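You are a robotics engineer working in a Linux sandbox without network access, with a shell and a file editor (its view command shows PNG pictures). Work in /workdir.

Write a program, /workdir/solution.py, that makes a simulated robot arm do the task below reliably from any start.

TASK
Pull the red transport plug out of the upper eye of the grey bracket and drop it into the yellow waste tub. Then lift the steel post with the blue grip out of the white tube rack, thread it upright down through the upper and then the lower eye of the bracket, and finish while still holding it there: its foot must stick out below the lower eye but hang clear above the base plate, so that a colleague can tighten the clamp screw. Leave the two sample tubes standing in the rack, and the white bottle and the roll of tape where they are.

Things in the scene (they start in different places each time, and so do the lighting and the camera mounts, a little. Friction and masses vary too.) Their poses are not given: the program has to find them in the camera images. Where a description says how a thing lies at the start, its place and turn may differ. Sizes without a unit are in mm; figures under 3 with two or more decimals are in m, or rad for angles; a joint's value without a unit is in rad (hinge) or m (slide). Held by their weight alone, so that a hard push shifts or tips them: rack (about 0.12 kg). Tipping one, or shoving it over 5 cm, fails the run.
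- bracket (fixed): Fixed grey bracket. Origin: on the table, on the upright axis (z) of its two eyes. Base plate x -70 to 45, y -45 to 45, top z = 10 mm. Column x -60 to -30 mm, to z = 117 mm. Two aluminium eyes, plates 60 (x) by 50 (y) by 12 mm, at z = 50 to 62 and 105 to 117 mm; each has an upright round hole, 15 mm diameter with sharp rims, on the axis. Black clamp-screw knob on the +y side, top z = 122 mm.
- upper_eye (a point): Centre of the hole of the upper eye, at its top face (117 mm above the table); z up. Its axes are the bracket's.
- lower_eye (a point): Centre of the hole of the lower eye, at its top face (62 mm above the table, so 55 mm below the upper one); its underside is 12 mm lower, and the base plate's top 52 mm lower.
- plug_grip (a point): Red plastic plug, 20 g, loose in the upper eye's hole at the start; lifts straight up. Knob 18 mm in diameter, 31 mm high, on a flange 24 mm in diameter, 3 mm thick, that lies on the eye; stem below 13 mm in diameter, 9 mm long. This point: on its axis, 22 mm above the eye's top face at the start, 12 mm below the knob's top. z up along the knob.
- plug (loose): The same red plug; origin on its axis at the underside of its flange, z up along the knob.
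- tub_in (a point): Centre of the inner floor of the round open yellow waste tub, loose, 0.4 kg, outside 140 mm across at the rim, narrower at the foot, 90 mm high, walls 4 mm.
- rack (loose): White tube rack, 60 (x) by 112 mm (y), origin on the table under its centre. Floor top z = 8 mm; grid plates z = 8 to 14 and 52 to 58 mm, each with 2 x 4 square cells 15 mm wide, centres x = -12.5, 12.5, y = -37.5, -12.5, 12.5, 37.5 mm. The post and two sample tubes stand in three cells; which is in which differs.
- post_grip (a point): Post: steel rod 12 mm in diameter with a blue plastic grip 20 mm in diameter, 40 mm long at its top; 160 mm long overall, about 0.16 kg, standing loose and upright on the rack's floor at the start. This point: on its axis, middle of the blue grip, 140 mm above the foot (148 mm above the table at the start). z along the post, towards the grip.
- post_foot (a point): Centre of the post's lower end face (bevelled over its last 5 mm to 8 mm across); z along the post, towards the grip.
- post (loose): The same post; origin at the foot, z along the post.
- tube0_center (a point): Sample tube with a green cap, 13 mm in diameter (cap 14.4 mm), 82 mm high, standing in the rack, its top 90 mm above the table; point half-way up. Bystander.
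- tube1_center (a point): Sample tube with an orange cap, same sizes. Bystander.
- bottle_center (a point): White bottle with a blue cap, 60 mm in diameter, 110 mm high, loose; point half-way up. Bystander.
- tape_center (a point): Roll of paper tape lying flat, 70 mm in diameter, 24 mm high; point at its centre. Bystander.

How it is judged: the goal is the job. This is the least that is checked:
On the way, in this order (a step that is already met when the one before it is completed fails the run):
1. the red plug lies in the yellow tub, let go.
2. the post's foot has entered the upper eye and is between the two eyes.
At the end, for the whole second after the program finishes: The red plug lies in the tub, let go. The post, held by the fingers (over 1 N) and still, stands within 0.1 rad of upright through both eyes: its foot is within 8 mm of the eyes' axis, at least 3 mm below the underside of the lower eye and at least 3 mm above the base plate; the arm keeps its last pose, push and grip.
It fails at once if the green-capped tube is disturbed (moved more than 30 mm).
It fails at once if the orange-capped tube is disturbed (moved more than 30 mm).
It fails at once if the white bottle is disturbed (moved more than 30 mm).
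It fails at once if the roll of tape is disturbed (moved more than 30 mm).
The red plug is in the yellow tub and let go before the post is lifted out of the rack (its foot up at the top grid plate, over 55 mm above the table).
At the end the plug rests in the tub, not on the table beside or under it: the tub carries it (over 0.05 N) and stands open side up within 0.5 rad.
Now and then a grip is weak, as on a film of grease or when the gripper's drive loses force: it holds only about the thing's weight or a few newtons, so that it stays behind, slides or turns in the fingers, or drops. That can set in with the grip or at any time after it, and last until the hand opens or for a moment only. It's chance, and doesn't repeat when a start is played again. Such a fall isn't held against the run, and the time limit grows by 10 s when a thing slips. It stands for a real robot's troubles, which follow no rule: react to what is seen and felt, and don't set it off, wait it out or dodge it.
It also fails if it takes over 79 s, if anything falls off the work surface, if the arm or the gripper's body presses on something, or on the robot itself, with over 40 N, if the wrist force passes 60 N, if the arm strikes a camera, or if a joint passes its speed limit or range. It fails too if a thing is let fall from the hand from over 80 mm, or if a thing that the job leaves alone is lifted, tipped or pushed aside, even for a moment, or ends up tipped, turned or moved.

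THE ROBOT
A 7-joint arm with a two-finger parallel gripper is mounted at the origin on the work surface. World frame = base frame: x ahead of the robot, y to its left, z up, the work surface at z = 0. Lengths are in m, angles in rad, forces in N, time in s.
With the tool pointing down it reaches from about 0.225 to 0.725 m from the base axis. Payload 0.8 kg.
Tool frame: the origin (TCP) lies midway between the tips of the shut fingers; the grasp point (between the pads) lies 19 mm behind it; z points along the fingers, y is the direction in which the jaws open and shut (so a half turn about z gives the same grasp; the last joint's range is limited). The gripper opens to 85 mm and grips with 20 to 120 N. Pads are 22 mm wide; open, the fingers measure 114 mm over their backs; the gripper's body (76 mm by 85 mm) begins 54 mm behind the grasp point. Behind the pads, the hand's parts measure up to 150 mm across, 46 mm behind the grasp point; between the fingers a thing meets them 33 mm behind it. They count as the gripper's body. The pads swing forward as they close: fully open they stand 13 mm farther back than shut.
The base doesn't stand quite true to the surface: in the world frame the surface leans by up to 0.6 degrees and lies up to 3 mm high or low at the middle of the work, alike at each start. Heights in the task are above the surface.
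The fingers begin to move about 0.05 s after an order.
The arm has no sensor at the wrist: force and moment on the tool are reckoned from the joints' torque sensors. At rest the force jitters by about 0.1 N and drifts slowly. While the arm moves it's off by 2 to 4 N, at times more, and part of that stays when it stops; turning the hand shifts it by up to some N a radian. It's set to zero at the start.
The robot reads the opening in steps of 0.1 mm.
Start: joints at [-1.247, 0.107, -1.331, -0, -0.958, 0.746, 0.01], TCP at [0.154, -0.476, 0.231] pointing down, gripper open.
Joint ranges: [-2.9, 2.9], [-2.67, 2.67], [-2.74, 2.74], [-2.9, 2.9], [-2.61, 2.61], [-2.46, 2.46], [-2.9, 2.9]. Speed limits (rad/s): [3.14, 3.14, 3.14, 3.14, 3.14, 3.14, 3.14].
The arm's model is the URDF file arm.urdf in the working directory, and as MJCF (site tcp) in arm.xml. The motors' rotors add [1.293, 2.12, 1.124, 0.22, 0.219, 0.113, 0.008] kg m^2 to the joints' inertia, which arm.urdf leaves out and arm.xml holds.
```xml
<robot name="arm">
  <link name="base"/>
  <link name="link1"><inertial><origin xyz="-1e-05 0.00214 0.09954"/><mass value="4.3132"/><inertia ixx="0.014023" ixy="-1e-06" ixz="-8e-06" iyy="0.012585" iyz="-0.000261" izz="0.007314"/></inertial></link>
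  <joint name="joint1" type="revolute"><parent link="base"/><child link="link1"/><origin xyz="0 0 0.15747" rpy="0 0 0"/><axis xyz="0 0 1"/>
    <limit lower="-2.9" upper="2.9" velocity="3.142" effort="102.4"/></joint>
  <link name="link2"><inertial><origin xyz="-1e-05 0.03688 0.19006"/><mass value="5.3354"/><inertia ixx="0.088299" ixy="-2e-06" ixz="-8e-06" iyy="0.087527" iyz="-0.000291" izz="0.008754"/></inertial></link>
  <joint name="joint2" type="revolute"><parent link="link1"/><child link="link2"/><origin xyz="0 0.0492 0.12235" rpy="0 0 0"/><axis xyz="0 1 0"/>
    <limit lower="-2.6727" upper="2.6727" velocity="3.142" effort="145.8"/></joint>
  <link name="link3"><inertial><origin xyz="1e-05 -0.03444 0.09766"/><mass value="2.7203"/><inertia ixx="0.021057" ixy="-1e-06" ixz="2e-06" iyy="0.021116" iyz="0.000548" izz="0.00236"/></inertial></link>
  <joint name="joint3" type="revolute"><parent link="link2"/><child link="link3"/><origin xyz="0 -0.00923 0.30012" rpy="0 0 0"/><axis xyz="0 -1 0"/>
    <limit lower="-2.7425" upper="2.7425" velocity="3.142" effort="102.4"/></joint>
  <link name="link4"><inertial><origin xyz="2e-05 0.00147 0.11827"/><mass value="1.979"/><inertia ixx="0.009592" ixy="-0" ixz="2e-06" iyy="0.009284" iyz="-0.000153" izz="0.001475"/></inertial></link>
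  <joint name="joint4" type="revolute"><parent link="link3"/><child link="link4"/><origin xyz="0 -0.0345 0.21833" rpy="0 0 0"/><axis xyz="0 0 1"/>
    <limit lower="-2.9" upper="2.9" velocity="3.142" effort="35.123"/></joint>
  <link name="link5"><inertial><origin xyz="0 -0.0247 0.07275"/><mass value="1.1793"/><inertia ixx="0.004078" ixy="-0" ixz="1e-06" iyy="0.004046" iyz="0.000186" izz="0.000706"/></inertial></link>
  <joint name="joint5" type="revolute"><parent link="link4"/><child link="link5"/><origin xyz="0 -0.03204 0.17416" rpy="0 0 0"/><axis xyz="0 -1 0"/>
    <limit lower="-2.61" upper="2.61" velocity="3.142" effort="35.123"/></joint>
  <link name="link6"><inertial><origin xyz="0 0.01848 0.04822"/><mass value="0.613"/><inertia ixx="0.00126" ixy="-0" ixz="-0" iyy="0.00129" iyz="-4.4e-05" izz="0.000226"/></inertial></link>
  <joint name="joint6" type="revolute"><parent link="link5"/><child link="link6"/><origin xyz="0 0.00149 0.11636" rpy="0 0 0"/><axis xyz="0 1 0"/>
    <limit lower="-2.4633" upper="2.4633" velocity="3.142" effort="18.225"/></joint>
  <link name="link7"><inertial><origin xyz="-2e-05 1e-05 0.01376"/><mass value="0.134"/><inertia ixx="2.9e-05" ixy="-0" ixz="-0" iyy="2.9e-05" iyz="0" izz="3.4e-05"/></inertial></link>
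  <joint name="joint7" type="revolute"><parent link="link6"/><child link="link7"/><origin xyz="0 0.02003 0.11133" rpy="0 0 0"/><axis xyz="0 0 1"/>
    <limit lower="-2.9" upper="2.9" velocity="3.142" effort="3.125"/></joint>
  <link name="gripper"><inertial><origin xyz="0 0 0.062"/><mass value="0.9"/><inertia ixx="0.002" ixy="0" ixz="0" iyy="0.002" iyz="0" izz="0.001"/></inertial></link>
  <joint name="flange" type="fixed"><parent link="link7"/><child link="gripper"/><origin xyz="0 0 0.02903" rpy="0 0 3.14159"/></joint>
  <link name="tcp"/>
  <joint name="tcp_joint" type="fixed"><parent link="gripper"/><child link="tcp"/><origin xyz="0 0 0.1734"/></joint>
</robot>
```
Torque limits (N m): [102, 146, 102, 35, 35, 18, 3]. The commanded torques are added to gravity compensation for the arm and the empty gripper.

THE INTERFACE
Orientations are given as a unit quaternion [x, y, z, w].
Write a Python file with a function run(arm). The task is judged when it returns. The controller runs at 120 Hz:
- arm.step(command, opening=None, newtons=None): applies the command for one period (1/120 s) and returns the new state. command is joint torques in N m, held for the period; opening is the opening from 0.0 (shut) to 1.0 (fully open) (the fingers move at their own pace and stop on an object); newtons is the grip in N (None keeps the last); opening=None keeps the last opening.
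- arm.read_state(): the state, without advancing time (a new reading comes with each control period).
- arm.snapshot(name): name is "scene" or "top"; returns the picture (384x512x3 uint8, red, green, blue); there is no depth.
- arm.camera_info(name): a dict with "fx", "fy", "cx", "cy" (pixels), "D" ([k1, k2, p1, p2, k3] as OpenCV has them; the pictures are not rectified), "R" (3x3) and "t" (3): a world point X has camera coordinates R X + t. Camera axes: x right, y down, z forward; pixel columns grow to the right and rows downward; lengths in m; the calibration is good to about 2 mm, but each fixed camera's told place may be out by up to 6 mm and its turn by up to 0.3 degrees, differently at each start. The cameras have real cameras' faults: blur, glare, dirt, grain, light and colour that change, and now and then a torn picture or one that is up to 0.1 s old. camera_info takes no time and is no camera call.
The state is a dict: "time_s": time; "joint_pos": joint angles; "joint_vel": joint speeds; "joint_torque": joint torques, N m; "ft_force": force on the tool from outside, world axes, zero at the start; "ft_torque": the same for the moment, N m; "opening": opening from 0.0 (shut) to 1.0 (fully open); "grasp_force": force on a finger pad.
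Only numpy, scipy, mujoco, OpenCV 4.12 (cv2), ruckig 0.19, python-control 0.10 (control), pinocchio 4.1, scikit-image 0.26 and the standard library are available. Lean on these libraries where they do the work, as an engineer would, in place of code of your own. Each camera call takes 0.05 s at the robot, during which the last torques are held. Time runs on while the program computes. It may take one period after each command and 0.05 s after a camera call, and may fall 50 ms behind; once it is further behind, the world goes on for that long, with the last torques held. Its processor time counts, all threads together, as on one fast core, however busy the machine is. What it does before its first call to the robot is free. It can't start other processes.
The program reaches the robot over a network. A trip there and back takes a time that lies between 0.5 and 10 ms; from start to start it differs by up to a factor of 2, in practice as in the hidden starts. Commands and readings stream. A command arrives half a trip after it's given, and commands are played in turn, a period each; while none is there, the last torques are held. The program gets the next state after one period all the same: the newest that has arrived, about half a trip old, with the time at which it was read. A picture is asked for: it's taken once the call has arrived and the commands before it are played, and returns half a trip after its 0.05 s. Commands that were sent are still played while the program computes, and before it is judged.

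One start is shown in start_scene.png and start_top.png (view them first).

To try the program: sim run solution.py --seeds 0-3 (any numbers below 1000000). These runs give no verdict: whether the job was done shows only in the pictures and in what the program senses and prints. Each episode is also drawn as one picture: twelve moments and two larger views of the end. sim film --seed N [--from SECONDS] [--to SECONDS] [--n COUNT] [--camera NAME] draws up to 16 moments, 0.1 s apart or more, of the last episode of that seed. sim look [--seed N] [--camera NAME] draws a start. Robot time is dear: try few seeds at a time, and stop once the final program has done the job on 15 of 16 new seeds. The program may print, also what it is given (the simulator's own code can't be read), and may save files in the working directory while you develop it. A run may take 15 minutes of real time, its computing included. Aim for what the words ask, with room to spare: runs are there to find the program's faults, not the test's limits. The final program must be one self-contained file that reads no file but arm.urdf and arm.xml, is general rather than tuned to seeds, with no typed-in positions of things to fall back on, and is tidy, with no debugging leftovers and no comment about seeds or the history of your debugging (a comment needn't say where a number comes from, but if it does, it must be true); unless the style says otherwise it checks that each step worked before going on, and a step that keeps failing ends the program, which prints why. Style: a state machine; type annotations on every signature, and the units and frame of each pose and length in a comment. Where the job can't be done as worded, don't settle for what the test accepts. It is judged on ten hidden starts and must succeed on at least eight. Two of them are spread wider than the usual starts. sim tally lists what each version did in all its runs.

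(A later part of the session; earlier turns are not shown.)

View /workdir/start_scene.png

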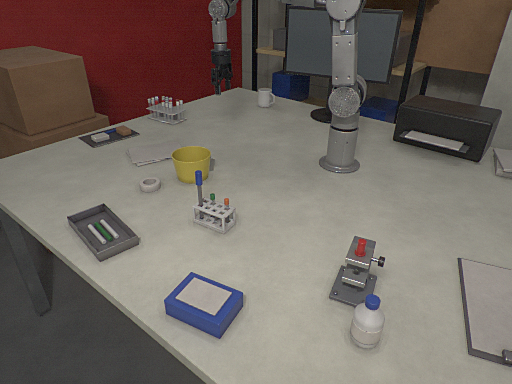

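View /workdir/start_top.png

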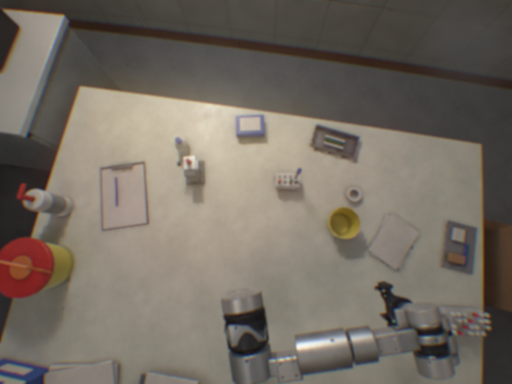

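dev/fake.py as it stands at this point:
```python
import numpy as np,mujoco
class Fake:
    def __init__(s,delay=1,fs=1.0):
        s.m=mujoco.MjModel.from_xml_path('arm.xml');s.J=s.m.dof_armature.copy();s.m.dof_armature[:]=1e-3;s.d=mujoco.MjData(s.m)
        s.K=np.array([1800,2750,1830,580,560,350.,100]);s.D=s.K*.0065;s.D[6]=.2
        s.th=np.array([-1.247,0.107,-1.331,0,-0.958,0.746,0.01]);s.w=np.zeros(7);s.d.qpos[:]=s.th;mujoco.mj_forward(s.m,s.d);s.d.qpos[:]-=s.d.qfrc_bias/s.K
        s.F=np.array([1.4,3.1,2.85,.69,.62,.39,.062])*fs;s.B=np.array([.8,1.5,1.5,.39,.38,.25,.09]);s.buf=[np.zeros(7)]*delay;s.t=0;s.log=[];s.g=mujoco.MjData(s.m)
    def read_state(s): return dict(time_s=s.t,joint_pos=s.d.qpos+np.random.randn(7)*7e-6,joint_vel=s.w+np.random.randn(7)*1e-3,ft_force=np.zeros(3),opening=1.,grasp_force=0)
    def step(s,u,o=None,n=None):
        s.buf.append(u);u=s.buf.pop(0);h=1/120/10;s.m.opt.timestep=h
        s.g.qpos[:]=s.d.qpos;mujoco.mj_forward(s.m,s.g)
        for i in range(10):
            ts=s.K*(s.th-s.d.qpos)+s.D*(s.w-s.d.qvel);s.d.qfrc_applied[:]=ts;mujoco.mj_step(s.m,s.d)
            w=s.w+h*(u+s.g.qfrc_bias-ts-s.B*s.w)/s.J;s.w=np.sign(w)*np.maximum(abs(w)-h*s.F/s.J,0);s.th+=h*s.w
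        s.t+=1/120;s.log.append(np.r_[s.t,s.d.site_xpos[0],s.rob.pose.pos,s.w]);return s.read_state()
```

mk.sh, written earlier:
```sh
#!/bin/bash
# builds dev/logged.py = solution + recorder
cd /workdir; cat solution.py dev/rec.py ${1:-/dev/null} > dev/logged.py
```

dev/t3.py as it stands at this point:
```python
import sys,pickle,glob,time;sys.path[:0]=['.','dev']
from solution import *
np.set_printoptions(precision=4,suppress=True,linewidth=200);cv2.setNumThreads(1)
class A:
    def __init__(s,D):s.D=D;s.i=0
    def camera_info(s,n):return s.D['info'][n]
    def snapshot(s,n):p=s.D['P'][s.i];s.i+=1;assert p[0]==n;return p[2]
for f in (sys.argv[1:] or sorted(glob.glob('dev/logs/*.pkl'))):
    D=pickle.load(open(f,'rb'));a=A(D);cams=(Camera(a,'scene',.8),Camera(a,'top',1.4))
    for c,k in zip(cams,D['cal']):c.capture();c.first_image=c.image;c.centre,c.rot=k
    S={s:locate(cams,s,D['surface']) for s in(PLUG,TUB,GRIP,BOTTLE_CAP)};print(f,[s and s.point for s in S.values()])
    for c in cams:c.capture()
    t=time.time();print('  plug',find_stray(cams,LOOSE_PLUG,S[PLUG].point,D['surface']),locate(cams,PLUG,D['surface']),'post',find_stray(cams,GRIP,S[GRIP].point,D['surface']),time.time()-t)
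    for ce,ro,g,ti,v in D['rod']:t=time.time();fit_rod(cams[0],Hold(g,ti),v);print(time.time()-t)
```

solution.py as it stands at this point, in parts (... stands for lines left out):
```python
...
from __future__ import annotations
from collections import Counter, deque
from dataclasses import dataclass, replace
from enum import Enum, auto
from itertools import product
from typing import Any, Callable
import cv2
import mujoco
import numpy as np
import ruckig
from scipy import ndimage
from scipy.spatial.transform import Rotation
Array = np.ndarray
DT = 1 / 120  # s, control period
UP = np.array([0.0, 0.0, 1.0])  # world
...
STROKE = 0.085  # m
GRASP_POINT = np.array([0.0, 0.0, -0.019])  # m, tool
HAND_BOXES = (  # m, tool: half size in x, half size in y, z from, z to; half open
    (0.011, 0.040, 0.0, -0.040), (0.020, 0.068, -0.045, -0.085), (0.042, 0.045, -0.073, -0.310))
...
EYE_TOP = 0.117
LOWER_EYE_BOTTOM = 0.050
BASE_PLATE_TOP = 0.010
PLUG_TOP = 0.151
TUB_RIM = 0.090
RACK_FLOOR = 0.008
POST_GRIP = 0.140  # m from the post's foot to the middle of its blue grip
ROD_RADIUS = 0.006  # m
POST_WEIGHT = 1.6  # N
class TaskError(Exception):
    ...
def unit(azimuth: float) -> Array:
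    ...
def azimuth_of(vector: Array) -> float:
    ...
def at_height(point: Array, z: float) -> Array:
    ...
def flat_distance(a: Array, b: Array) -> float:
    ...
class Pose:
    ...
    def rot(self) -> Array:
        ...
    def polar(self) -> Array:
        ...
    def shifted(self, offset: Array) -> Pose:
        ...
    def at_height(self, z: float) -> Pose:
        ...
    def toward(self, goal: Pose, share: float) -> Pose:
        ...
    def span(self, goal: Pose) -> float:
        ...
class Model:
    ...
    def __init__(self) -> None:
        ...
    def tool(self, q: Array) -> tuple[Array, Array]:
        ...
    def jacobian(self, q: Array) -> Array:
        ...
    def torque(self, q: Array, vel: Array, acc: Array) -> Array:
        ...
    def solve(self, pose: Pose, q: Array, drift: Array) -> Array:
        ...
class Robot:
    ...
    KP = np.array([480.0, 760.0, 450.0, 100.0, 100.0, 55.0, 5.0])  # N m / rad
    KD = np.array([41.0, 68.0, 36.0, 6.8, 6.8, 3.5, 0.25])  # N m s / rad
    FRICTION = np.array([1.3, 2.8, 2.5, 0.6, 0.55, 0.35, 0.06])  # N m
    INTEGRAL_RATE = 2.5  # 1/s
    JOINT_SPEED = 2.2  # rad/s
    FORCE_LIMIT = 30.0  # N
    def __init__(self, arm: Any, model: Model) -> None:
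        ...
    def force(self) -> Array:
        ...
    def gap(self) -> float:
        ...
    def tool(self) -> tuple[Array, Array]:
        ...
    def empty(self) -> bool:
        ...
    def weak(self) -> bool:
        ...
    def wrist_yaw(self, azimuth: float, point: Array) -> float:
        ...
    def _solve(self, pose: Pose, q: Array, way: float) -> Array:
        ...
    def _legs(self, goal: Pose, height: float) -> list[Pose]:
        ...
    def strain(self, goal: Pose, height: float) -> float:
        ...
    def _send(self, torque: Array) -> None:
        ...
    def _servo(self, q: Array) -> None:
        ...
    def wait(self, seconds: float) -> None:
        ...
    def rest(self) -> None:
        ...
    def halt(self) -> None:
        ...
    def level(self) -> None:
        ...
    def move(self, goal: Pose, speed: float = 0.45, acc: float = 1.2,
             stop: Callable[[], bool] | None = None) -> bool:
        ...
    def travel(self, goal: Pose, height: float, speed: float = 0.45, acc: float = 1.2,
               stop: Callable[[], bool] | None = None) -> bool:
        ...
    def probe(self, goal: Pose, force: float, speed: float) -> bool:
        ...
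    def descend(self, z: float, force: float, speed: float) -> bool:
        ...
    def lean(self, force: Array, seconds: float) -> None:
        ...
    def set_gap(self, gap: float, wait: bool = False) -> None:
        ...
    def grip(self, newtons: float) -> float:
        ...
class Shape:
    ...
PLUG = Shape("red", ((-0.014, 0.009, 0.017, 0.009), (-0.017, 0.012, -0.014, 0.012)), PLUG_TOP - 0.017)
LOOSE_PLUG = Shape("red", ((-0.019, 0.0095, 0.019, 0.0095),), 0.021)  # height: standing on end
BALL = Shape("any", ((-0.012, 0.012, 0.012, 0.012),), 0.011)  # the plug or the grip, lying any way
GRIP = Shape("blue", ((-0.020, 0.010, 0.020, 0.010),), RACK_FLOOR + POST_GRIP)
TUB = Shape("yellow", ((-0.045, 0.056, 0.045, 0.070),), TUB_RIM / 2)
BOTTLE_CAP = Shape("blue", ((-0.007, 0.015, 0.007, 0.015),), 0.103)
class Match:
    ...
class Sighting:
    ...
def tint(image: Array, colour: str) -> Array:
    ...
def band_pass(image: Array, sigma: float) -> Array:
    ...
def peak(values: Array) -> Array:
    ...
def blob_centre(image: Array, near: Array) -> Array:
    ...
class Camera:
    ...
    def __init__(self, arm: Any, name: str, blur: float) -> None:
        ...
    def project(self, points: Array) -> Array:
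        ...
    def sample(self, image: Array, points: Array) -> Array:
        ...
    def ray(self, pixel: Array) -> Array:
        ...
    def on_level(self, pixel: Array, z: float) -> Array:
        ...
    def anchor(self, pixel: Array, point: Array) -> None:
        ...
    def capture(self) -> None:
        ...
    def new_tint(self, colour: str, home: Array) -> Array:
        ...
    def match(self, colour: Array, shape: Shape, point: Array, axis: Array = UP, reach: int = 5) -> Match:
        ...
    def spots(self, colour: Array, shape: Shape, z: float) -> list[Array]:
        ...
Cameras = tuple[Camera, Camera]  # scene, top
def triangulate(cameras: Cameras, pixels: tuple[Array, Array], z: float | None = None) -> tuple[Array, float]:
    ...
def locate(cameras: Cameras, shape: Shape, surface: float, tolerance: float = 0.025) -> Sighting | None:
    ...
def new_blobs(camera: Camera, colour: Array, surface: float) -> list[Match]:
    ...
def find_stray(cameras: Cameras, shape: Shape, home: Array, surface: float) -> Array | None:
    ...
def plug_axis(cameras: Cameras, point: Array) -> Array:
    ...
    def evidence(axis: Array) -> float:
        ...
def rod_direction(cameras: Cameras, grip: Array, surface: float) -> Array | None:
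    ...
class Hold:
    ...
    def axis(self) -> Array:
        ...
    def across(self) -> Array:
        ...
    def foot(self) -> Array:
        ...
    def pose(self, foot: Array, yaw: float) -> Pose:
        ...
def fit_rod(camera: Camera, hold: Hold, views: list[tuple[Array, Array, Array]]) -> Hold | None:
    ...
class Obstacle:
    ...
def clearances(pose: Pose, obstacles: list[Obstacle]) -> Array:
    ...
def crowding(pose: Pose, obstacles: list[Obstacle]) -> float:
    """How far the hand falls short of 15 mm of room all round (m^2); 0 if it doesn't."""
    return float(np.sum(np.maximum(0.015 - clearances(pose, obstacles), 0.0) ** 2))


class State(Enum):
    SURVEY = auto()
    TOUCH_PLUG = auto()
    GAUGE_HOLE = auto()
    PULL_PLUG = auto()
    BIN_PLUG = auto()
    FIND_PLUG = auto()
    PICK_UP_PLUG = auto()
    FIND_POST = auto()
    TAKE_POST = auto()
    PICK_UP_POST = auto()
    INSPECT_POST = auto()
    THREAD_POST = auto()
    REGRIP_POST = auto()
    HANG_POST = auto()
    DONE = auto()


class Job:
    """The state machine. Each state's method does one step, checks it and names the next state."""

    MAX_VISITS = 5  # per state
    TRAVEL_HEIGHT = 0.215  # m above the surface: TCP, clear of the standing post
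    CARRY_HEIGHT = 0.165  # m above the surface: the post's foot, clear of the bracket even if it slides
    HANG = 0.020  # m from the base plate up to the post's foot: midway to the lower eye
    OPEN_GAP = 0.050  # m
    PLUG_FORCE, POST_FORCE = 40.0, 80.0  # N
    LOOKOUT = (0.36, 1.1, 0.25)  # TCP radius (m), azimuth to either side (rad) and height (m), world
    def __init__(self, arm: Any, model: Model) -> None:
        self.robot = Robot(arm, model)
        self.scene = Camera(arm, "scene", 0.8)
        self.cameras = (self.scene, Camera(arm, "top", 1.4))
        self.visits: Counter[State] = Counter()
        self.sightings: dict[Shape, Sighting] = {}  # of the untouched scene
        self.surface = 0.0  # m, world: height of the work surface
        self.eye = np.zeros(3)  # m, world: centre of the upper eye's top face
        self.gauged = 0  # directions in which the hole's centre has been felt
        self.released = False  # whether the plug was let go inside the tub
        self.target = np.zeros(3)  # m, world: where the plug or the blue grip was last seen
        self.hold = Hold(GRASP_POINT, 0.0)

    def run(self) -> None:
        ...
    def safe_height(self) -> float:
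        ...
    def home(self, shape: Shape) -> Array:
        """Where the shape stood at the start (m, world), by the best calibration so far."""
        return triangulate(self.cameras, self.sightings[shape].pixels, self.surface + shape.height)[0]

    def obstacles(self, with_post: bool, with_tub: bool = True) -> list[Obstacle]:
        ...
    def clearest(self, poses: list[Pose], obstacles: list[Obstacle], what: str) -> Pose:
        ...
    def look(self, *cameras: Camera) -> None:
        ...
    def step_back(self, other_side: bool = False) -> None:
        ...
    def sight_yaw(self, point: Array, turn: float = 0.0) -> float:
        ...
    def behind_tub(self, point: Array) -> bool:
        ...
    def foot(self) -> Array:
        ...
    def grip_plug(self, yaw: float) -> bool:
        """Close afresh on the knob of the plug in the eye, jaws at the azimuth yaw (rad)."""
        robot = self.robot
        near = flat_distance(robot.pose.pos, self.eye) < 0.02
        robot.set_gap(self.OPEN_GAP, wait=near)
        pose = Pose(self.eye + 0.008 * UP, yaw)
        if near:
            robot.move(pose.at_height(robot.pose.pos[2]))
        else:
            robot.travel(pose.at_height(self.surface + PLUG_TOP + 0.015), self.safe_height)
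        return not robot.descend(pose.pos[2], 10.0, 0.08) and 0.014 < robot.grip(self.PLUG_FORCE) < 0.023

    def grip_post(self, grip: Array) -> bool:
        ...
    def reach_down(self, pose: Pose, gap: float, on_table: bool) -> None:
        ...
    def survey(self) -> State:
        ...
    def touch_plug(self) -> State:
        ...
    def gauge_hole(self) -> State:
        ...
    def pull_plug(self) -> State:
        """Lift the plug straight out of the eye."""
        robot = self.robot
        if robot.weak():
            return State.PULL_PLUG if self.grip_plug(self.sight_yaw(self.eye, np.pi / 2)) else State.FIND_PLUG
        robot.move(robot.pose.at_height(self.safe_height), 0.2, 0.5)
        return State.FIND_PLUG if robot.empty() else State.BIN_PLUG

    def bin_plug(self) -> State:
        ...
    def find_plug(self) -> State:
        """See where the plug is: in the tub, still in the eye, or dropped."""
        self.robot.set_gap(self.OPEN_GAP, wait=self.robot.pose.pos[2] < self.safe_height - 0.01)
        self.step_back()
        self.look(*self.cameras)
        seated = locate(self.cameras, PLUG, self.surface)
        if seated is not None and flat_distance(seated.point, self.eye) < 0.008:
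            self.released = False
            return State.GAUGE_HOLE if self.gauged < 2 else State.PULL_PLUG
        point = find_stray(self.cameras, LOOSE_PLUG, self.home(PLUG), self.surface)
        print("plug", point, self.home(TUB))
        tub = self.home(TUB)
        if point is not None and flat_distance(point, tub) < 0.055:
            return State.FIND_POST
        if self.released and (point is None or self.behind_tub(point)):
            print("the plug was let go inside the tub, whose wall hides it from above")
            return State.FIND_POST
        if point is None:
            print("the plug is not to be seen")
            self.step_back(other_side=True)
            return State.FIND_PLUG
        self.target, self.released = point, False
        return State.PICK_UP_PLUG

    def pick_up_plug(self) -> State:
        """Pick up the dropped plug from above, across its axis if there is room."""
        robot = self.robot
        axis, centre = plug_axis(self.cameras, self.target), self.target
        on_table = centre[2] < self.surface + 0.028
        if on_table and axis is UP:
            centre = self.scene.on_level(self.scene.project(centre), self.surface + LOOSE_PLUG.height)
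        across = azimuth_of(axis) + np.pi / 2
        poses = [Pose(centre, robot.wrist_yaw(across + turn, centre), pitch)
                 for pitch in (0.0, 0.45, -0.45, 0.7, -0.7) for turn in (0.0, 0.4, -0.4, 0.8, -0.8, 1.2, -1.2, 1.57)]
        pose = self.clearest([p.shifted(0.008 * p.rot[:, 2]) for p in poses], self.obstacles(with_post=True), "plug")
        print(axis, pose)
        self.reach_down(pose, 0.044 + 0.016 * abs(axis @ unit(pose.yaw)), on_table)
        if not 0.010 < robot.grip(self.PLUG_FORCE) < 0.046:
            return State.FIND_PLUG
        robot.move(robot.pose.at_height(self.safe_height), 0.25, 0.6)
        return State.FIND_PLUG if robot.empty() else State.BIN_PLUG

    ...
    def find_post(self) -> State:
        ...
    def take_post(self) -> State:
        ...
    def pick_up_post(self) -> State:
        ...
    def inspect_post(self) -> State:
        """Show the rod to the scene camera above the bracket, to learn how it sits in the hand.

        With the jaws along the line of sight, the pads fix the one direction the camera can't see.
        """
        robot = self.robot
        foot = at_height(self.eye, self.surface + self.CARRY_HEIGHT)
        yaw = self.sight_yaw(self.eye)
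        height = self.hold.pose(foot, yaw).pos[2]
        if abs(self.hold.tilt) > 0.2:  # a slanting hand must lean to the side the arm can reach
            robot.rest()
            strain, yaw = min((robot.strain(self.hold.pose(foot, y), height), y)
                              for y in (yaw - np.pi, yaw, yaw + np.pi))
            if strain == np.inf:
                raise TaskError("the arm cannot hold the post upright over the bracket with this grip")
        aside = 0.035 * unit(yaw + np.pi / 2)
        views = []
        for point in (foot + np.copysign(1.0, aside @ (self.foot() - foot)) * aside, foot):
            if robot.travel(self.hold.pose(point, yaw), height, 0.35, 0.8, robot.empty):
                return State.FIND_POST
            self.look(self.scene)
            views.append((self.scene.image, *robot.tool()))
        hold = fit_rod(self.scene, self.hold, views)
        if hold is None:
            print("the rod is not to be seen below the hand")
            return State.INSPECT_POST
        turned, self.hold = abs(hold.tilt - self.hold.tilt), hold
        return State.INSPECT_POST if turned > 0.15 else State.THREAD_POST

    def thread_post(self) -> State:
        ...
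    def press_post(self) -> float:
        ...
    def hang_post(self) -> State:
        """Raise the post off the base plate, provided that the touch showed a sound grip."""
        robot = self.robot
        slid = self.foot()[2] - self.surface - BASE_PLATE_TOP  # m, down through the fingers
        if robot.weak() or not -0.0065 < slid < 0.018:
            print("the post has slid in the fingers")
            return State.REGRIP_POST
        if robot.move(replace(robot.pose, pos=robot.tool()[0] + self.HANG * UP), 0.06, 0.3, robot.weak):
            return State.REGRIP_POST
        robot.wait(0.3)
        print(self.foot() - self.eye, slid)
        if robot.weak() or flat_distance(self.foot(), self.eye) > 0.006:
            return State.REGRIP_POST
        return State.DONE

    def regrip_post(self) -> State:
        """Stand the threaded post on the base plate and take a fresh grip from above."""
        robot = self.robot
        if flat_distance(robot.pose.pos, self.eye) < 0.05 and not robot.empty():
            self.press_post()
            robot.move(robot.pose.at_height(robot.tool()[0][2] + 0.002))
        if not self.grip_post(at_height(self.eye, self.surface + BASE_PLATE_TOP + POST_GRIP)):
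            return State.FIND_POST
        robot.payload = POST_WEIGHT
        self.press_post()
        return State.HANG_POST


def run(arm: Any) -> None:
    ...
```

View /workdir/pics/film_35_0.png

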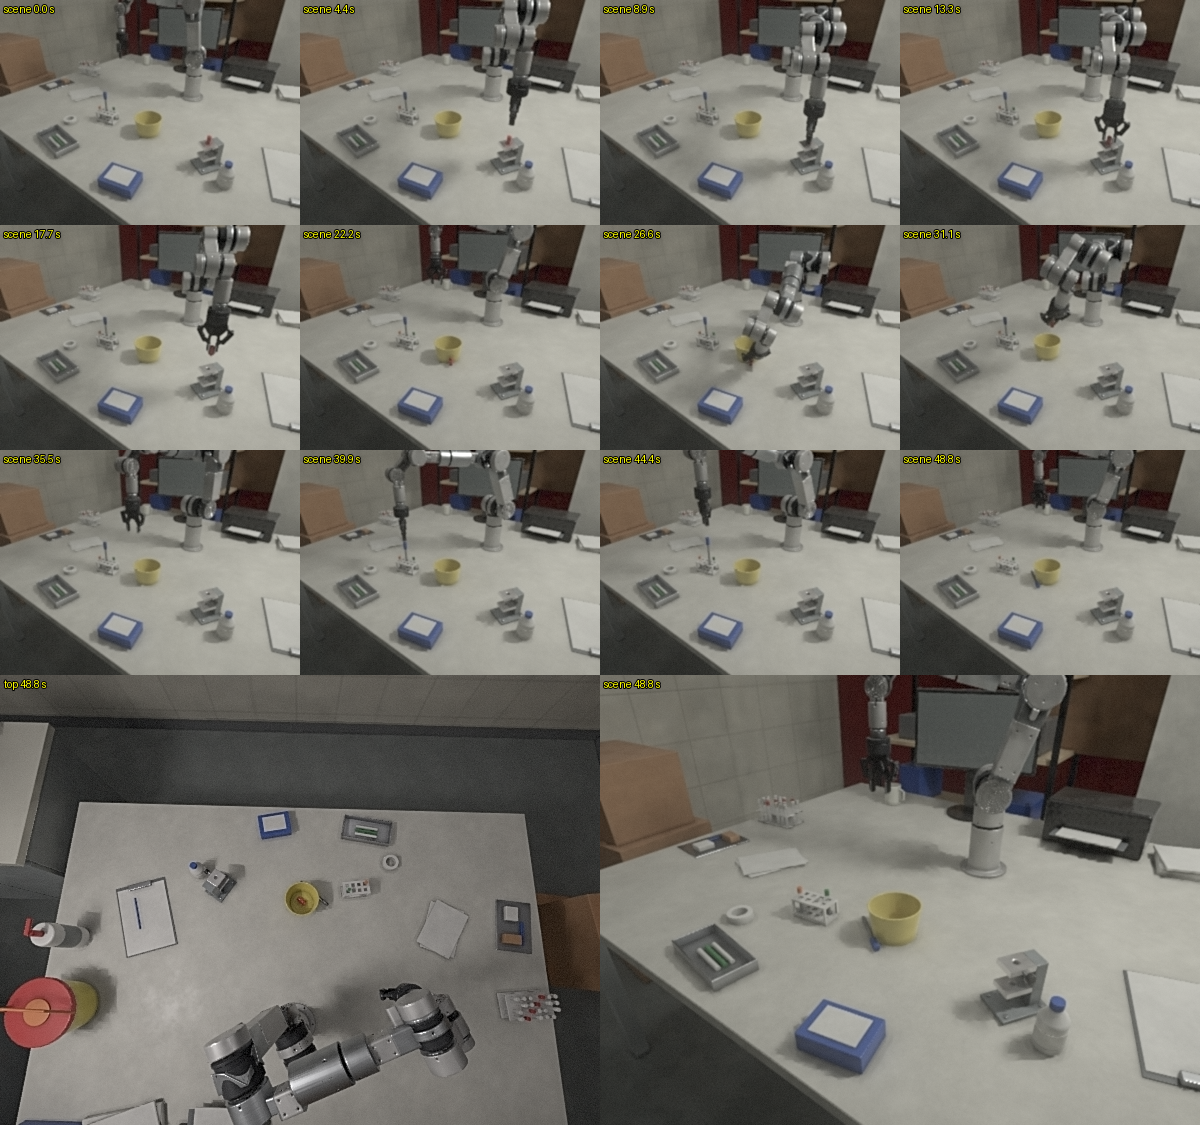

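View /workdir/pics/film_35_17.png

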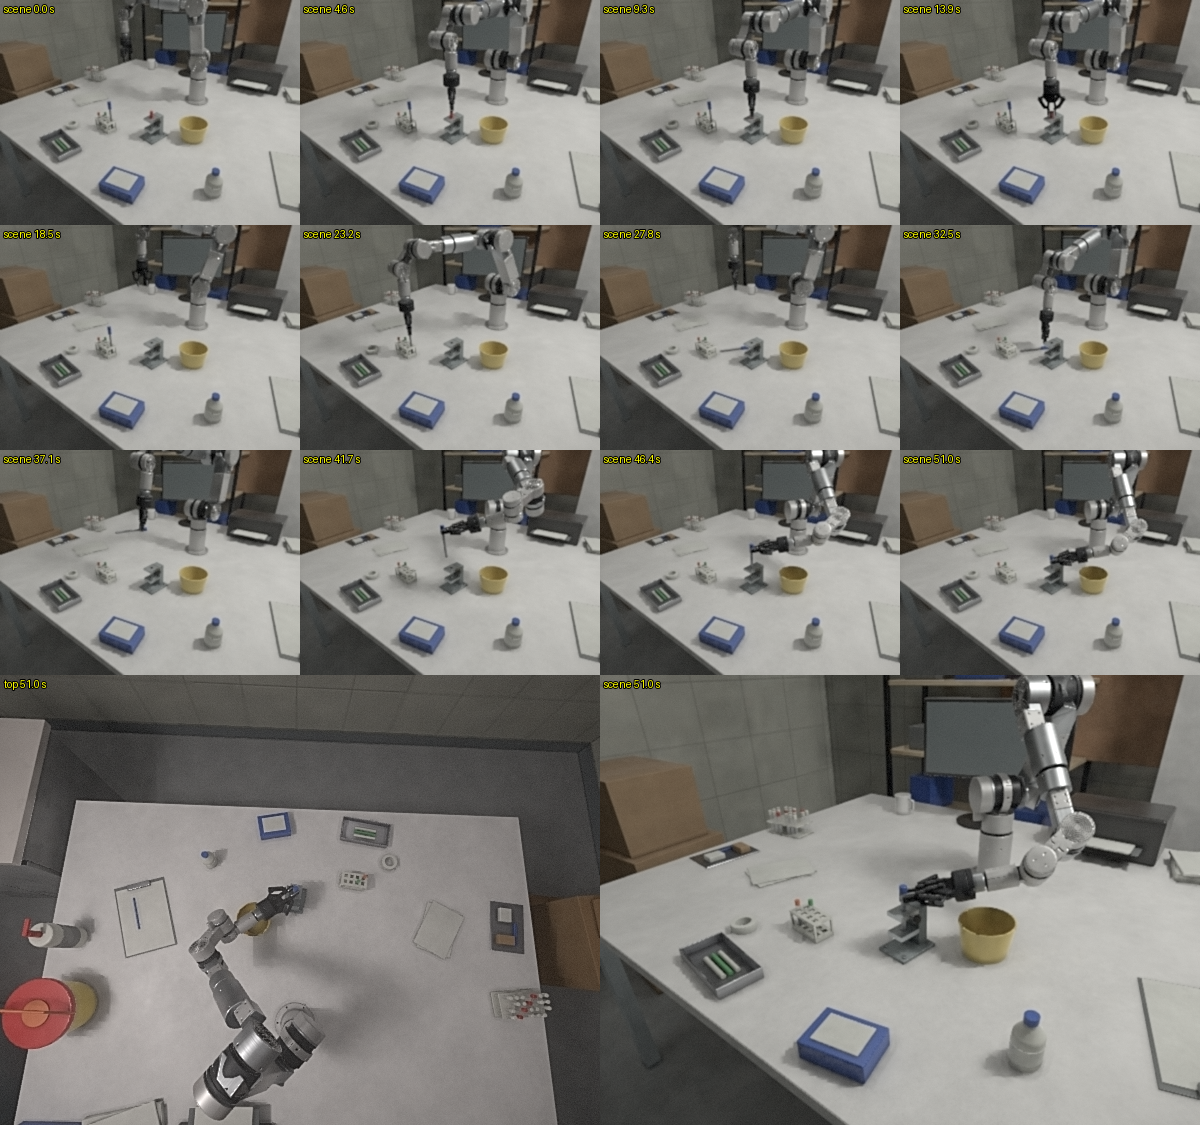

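```bash
cd /workdir; python - <<'E'
s=open('solution.py').read()
def rep(a,b):
    global s
    assert s.count(a)==1,a
    s=s.replace(a,b)
def between(a,b,new):
    global s
    i=s.index(a);j=s.index(b,i);s=s[:i]+new+s[j:]
rep("MAX_VISITS = 5","MAX_VISITS = 6")
rep('''        if robot.weak():
            return State.PULL_PLUG if self.grip_plug(self.sight_yaw(self.eye, np.pi / 2)) else State.FIND_PLUG
''','''        if robot.weak() and not self.grip_plug(self.sight_yaw(self.eye, np.pi / 2)):
            return State.FIND_PLUG
        if robot.weak():
            return State.PULL_PLUG
''')
rep('''        tub = self.home(TUB)
        if point is not None and flat_distance(point, tub) < 0.055:''','''        if point is not None and flat_distance(point, self.home(TUB)) < 0.055:''')
rep('''        seated = locate(self.cameras, PLUG, self.surface)
''','''        self.sightings[TUB] = locate(self.cameras, TUB, self.surface) or self.sightings[TUB]
        seated = locate(self.cameras, PLUG, self.surface)
''')
rep('''        if not 0.010 < robot.grip(self.PLUG_FORCE) < 0.046:
            return State.FIND_PLUG
        robot.move(robot.pose.at_height(self.safe_height), 0.25, 0.6)
''','''        robot.grip(self.PLUG_FORCE)
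        robot.move(robot.pose.shifted(-0.10 * pose.rot[:, 2]), 0.25, 0.6)
''')
rep('''        aside = 0.035 * unit(yaw + np.pi / 2)
''','''        aside = unit(yaw + np.pi / 2)
        aside = -np.copysign(0.035, aside @ foot) * aside  # m, world: across the view, towards the base
''')
rep("(foot + np.copysign(1.0, aside @ (self.foot() - foot)) * aside, foot)","(foot + aside, foot)")
between("        if robot.move(replace(robot.pose, pos=robot.tool()[0] + self.HANG","    def regrip_post",'''        goal = replace(robot.pose, pos=robot.tool()[0] + self.HANG * UP)
        if robot.move(goal, 0.06, 0.3, robot.weak):
            return State.REGRIP_POST
        robot.wait(0.3)
        print(self.foot() - self.eye, slid)
        if robot.weak() or abs(robot.tool()[0][2] - goal.pos[2]) > 0.006:
            return State.REGRIP_POST
        return State.DONE

''')
rep("self.sightings: dict[Shape, Sighting] = {}  # of the untouched scene","self.sightings: dict[Shape, Sighting] = {}  # of things in their home places")
rep('"""Where the shape stood at the start (m, world), by the best calibration so far."""','"""The shape\'s home place (m, world), by the best calibration so far."""')
open('solution.py','w').write(s)
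E
cat > dev/t4.py <<'E'
import sys,glob,pickle;sys.path[:0]=['.','dev']
from solution import *;from fake import Fake
np.set_printoptions(precision=3,suppress=True,linewidth=200)
for f in glob.glob('dev/logs/*.pkl'):
    L=pickle.load(open(f,'rb'))['L'];c=np.array([l['cmd'] for l in L]);R=np.array([l['ref'] for l in L]);on=np.r_[False,(np.diff(c)<0)&(np.diff(c)>-.01)]
    lab,n=ndimage.label(on);print(f,[(round(L[np.where(lab==k)[0][0]]['time_s']),round(1e3*float(np.linalg.norm(np.ptp(R[lab==k],axis=0))),1)) for k in range(1,n+1)])
for r,az in((.725,-.4),(.74,.5),(.76,0),(.3,.8),(.25,-.8)):
    F=Fake(2,1);R=Robot(F,Model());F.rob=R;R.level();p=r*unit(az)+.125*UP
    R.travel(Pose(p,R.wrist_yaw(.6,p)),.215);R.move(R.pose.at_height(.29),.15,.4);R.wait(.4);e=R.tool()[0]-R.pose.pos;q=R.q;R.move(R.pose.at_height(.13),.045,.4)
    L=np.array(F.log);print(r,q,e*1e3,R.q,abs(L[:,7:]).max(0),abs(L[60:,1:4]-L[60:,4:7]).max(0)*1e3)
E
python dev/t4.py
```

```text
dev/logs/4732.pkl [(7, 0.0), (11, 0.0), (23, 0.0)]
dev/logs/2436.pkl [(7, 0.0), (11, 0.0), (24, 0.0)]
dev/logs/7440.pkl [(7, 0.0), (12, 0.0), (23, 0.0), (35, 0.7)]
dev/logs/0770.pkl [(6, 0.0), (11, 1.1), (20, 1.7)]
dev/logs/7042.pkl [(8, 1.1), (10, 1.5), (15, 1.0), (29, 0.0), (41, 0.0), (55, 0.0), (67, 0.0)]
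dev/logs/8717.pkl [(7, 0.0), (11, 0.0), (24, 0.0)]
dev/logs/6634.pkl [(8, 0.0), (13, 0.0), (15, 0.0), (28, 0.0), (41, 0.0)]
0.725 [-0.393  0.974 -0.19   0.    -0.408  1.569  0.578] [-0.427  0.065 -0.057] [-0.393  0.868 -0.646  0.    -0.52   1.107  0.578] [0.68  0.688 0.875 0.01  0.429 0.602 0.458] [1.711 2.887 2.929]
0.74 [ 0.507  1.126 -0.019 -0.    -0.144  1.853  1.478] [-0.015 -0.154  0.414] [ 0.507  0.927 -0.576  0.    -0.442  1.196  1.478] [0.716 0.446 0.579 0.012 0.674 0.895 0.609] [1.826 3.028 2.909]
Traceback (most recent call last):
  File "/workdir/dev/t4.py", line 9, in <module>
    R.travel(Pose(p,R.wrist_yaw(.6,p)),.215);R.move(R.pose.at_height(.29),.15,.4);R.wait(.4);e=R.tool()[0]-R.pose.pos;q=R.q;R.move(R.pose.at_height(.13),.045,.4)
                                             ~~~~~~^^^^^^^^^^^^^^^^^^^^^^^^^^^^^^
  File "/workdir/solution.py", line 299, in move
    raise TaskError("the move needs a joint beyond its range")
solution.TaskError: the move needs a joint beyond its range
```

```bash
cd /workdir; cat > dev/faults.py <<'E'

_S={}
_step=Rec.step
def step(s,u,o=None,n=None):
    j=s.job; z=j.foot()[2]; A=abs(j.scene.centre[1]-0.566)>-1 and j.eye[1]>0
    if A:
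        if j.visits[State.THREAD_POST] and 'b' not in _S: pass
        if j.visits[State.INSPECT_POST] and 'e' not in _S and len(j.robot.forces) and flat_distance(j.foot(),j.eye)<0.003:
            _S['e']=1; j.eye=j.eye+0.0055*unit(j.robot.pose.yaw)
    else:
        if j.visits[State.THREAD_POST]==1 and z<0.08 and 'd' not in _S: _S['d']=len(s.L)
        if 'd' in _S and len(s.L)-_S['d']<30: o=0.3
    st=_step(s,u,o,n)
    if A and j.visits[State.HANG_POST]==1 and not j.visits[State.REGRIP_POST] and z>0.018: st=dict(st,grasp_force=5.0)
    if not A and j.visits[State.TAKE_POST]==1 and j.robot.payload and z>0.09: st=dict(st,grasp_force=5.0)
    return st
Rec.step=step
E
dev/mk.sh dev/faults.py; time sim run dev/logged.py --seeds 12,6
```

```text
seed 12: ran (56.31 s, 0.47 s of it while the program computed)
  peaks (forces smoothed over 0.04 s; joint_speed as a share of its limit): {'wrist_N': 13.04, 'joint_speed': 0.6}
  printed:
      0.0 s  SURVEY
    [array([0.4245, 0.2392, 0.1324]), array([ 0.6856, -0.1462,  0.0446]), array([ 0.4593, -0.013 ,  0.1467]), array([0.6795, 0.4105, 0.1013])]
      0.3 s  TOUCH_PLUG
    surface -0.0037127604240242695
      5.9 s  GAUGE_HOLE
    walls [-0.0016 -0.004 ]
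     10.1 s  GAUGE_HOLE
    walls [0.003  0.0007]
     14.6 s  PULL_PLUG
     15.7 s  BIN_PLUG
     20.1 s  FIND_PLUG
    plug [ 0.6794 -0.1511  0.0446] [ 0.683  -0.1508  0.0425]
     22.3 s  FIND_POST
    post [ 0.4567 -0.0165  0.1448] True
     22.9 s  TAKE_POST
     29.6 s  INSPECT_POST
    fit 0.3584569 0.45555574 0.0015000000000000152 3.885780586188048e-16
     33.4 s  THREAD_POST
    depth 0.11593719999909596 [-0.0002  0.0004 -0.0011]
    the foot is blocked
     35.5 s  INSPECT_POST
    fit 0.3815315 0.4705654 1.3877787807814457e-17 3.885780586188048e-16
     38.5 s  THREAD_POST
    depth 0.11600097281258784 [ 0.0005 -0.     -0.001 ]
    the foot is blocked
    depth 0.11611077005987389 [ 0.0045  0.0008 -0.0009]
    the foot is blocked
    depth 0.11609960365074949 [ 0.0011  0.0023 -0.0009]
    the foot is blocked
    depth 0.11188522419923257 [-0.0052  0.0011 -0.0051]
    the foot is blocked
    depth 0.009153864403719791 [-0.0051 -0.0003 -0.1078]
     49.2 s  HANG_POST
     49.9 s  REGRIP_POST
     53.5 s  HANG_POST
    [-0.0039 -0.0021 -0.0874] 0.0005709637233498963
    DONE
    log 2739
seed 6: ran (56.31 s, 0.21 s of it while the program computed)
  peaks (forces smoothed over 0.04 s; joint_speed as a share of its limit): {'wrist_N': 10.51, 'joint_speed': 0.6}
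  printed:
      0.0 s  SURVEY
    [array([ 0.5038, -0.1511,  0.1337]), array([0.625 , 0.0692, 0.0449]), array([0.5534, 0.3613, 0.1477]), array([0.6769, 0.4024, 0.1021])]
      0.3 s  TOUCH_PLUG
    surface -0.00194393561219236
      5.0 s  GAUGE_HOLE
    walls [ 0.0001 -0.0022]
      9.1 s  GAUGE_HOLE
    walls [-0.0022 -0.0043]
     13.6 s  PULL_PLUG
     14.8 s  BIN_PLUG
     18.6 s  FIND_PLUG
    plug [0.6207 0.0715 0.0402] [0.6232 0.0716 0.0431]
     20.7 s  FIND_POST
    post [0.5543 0.3657 0.1458] True
     21.3 s  TAKE_POST
    the grip gave way
     28.2 s  FIND_POST
    post [0.5527 0.3662 0.1456] True
     31.1 s  TAKE_POST
     37.5 s  INSPECT_POST
    fit 0.7560135 0.7601424 -0.0014999999999999875 0.010000000000000397
     41.0 s  THREAD_POST
    depth 0.049013219830363164 [ 0.0055 -0.0006 -0.068 ]
     44.7 s  FIND_POST
    post [ 0.5009 -0.1522  0.1467] True
     48.1 s  REGRIP_POST
     53.6 s  HANG_POST
    [ 0.0011 -0.0003 -0.0873] 0.0007525618268614618
    DONE
    log 9046
seed 6 drawn, picture: /workdir/pics/film_37_6.png
seed 12 drawn, picture: /workdir/pics/film_37_12.png
2 run

real	3m4.695s
user	0m0.071s
sys	0m0.020s
```

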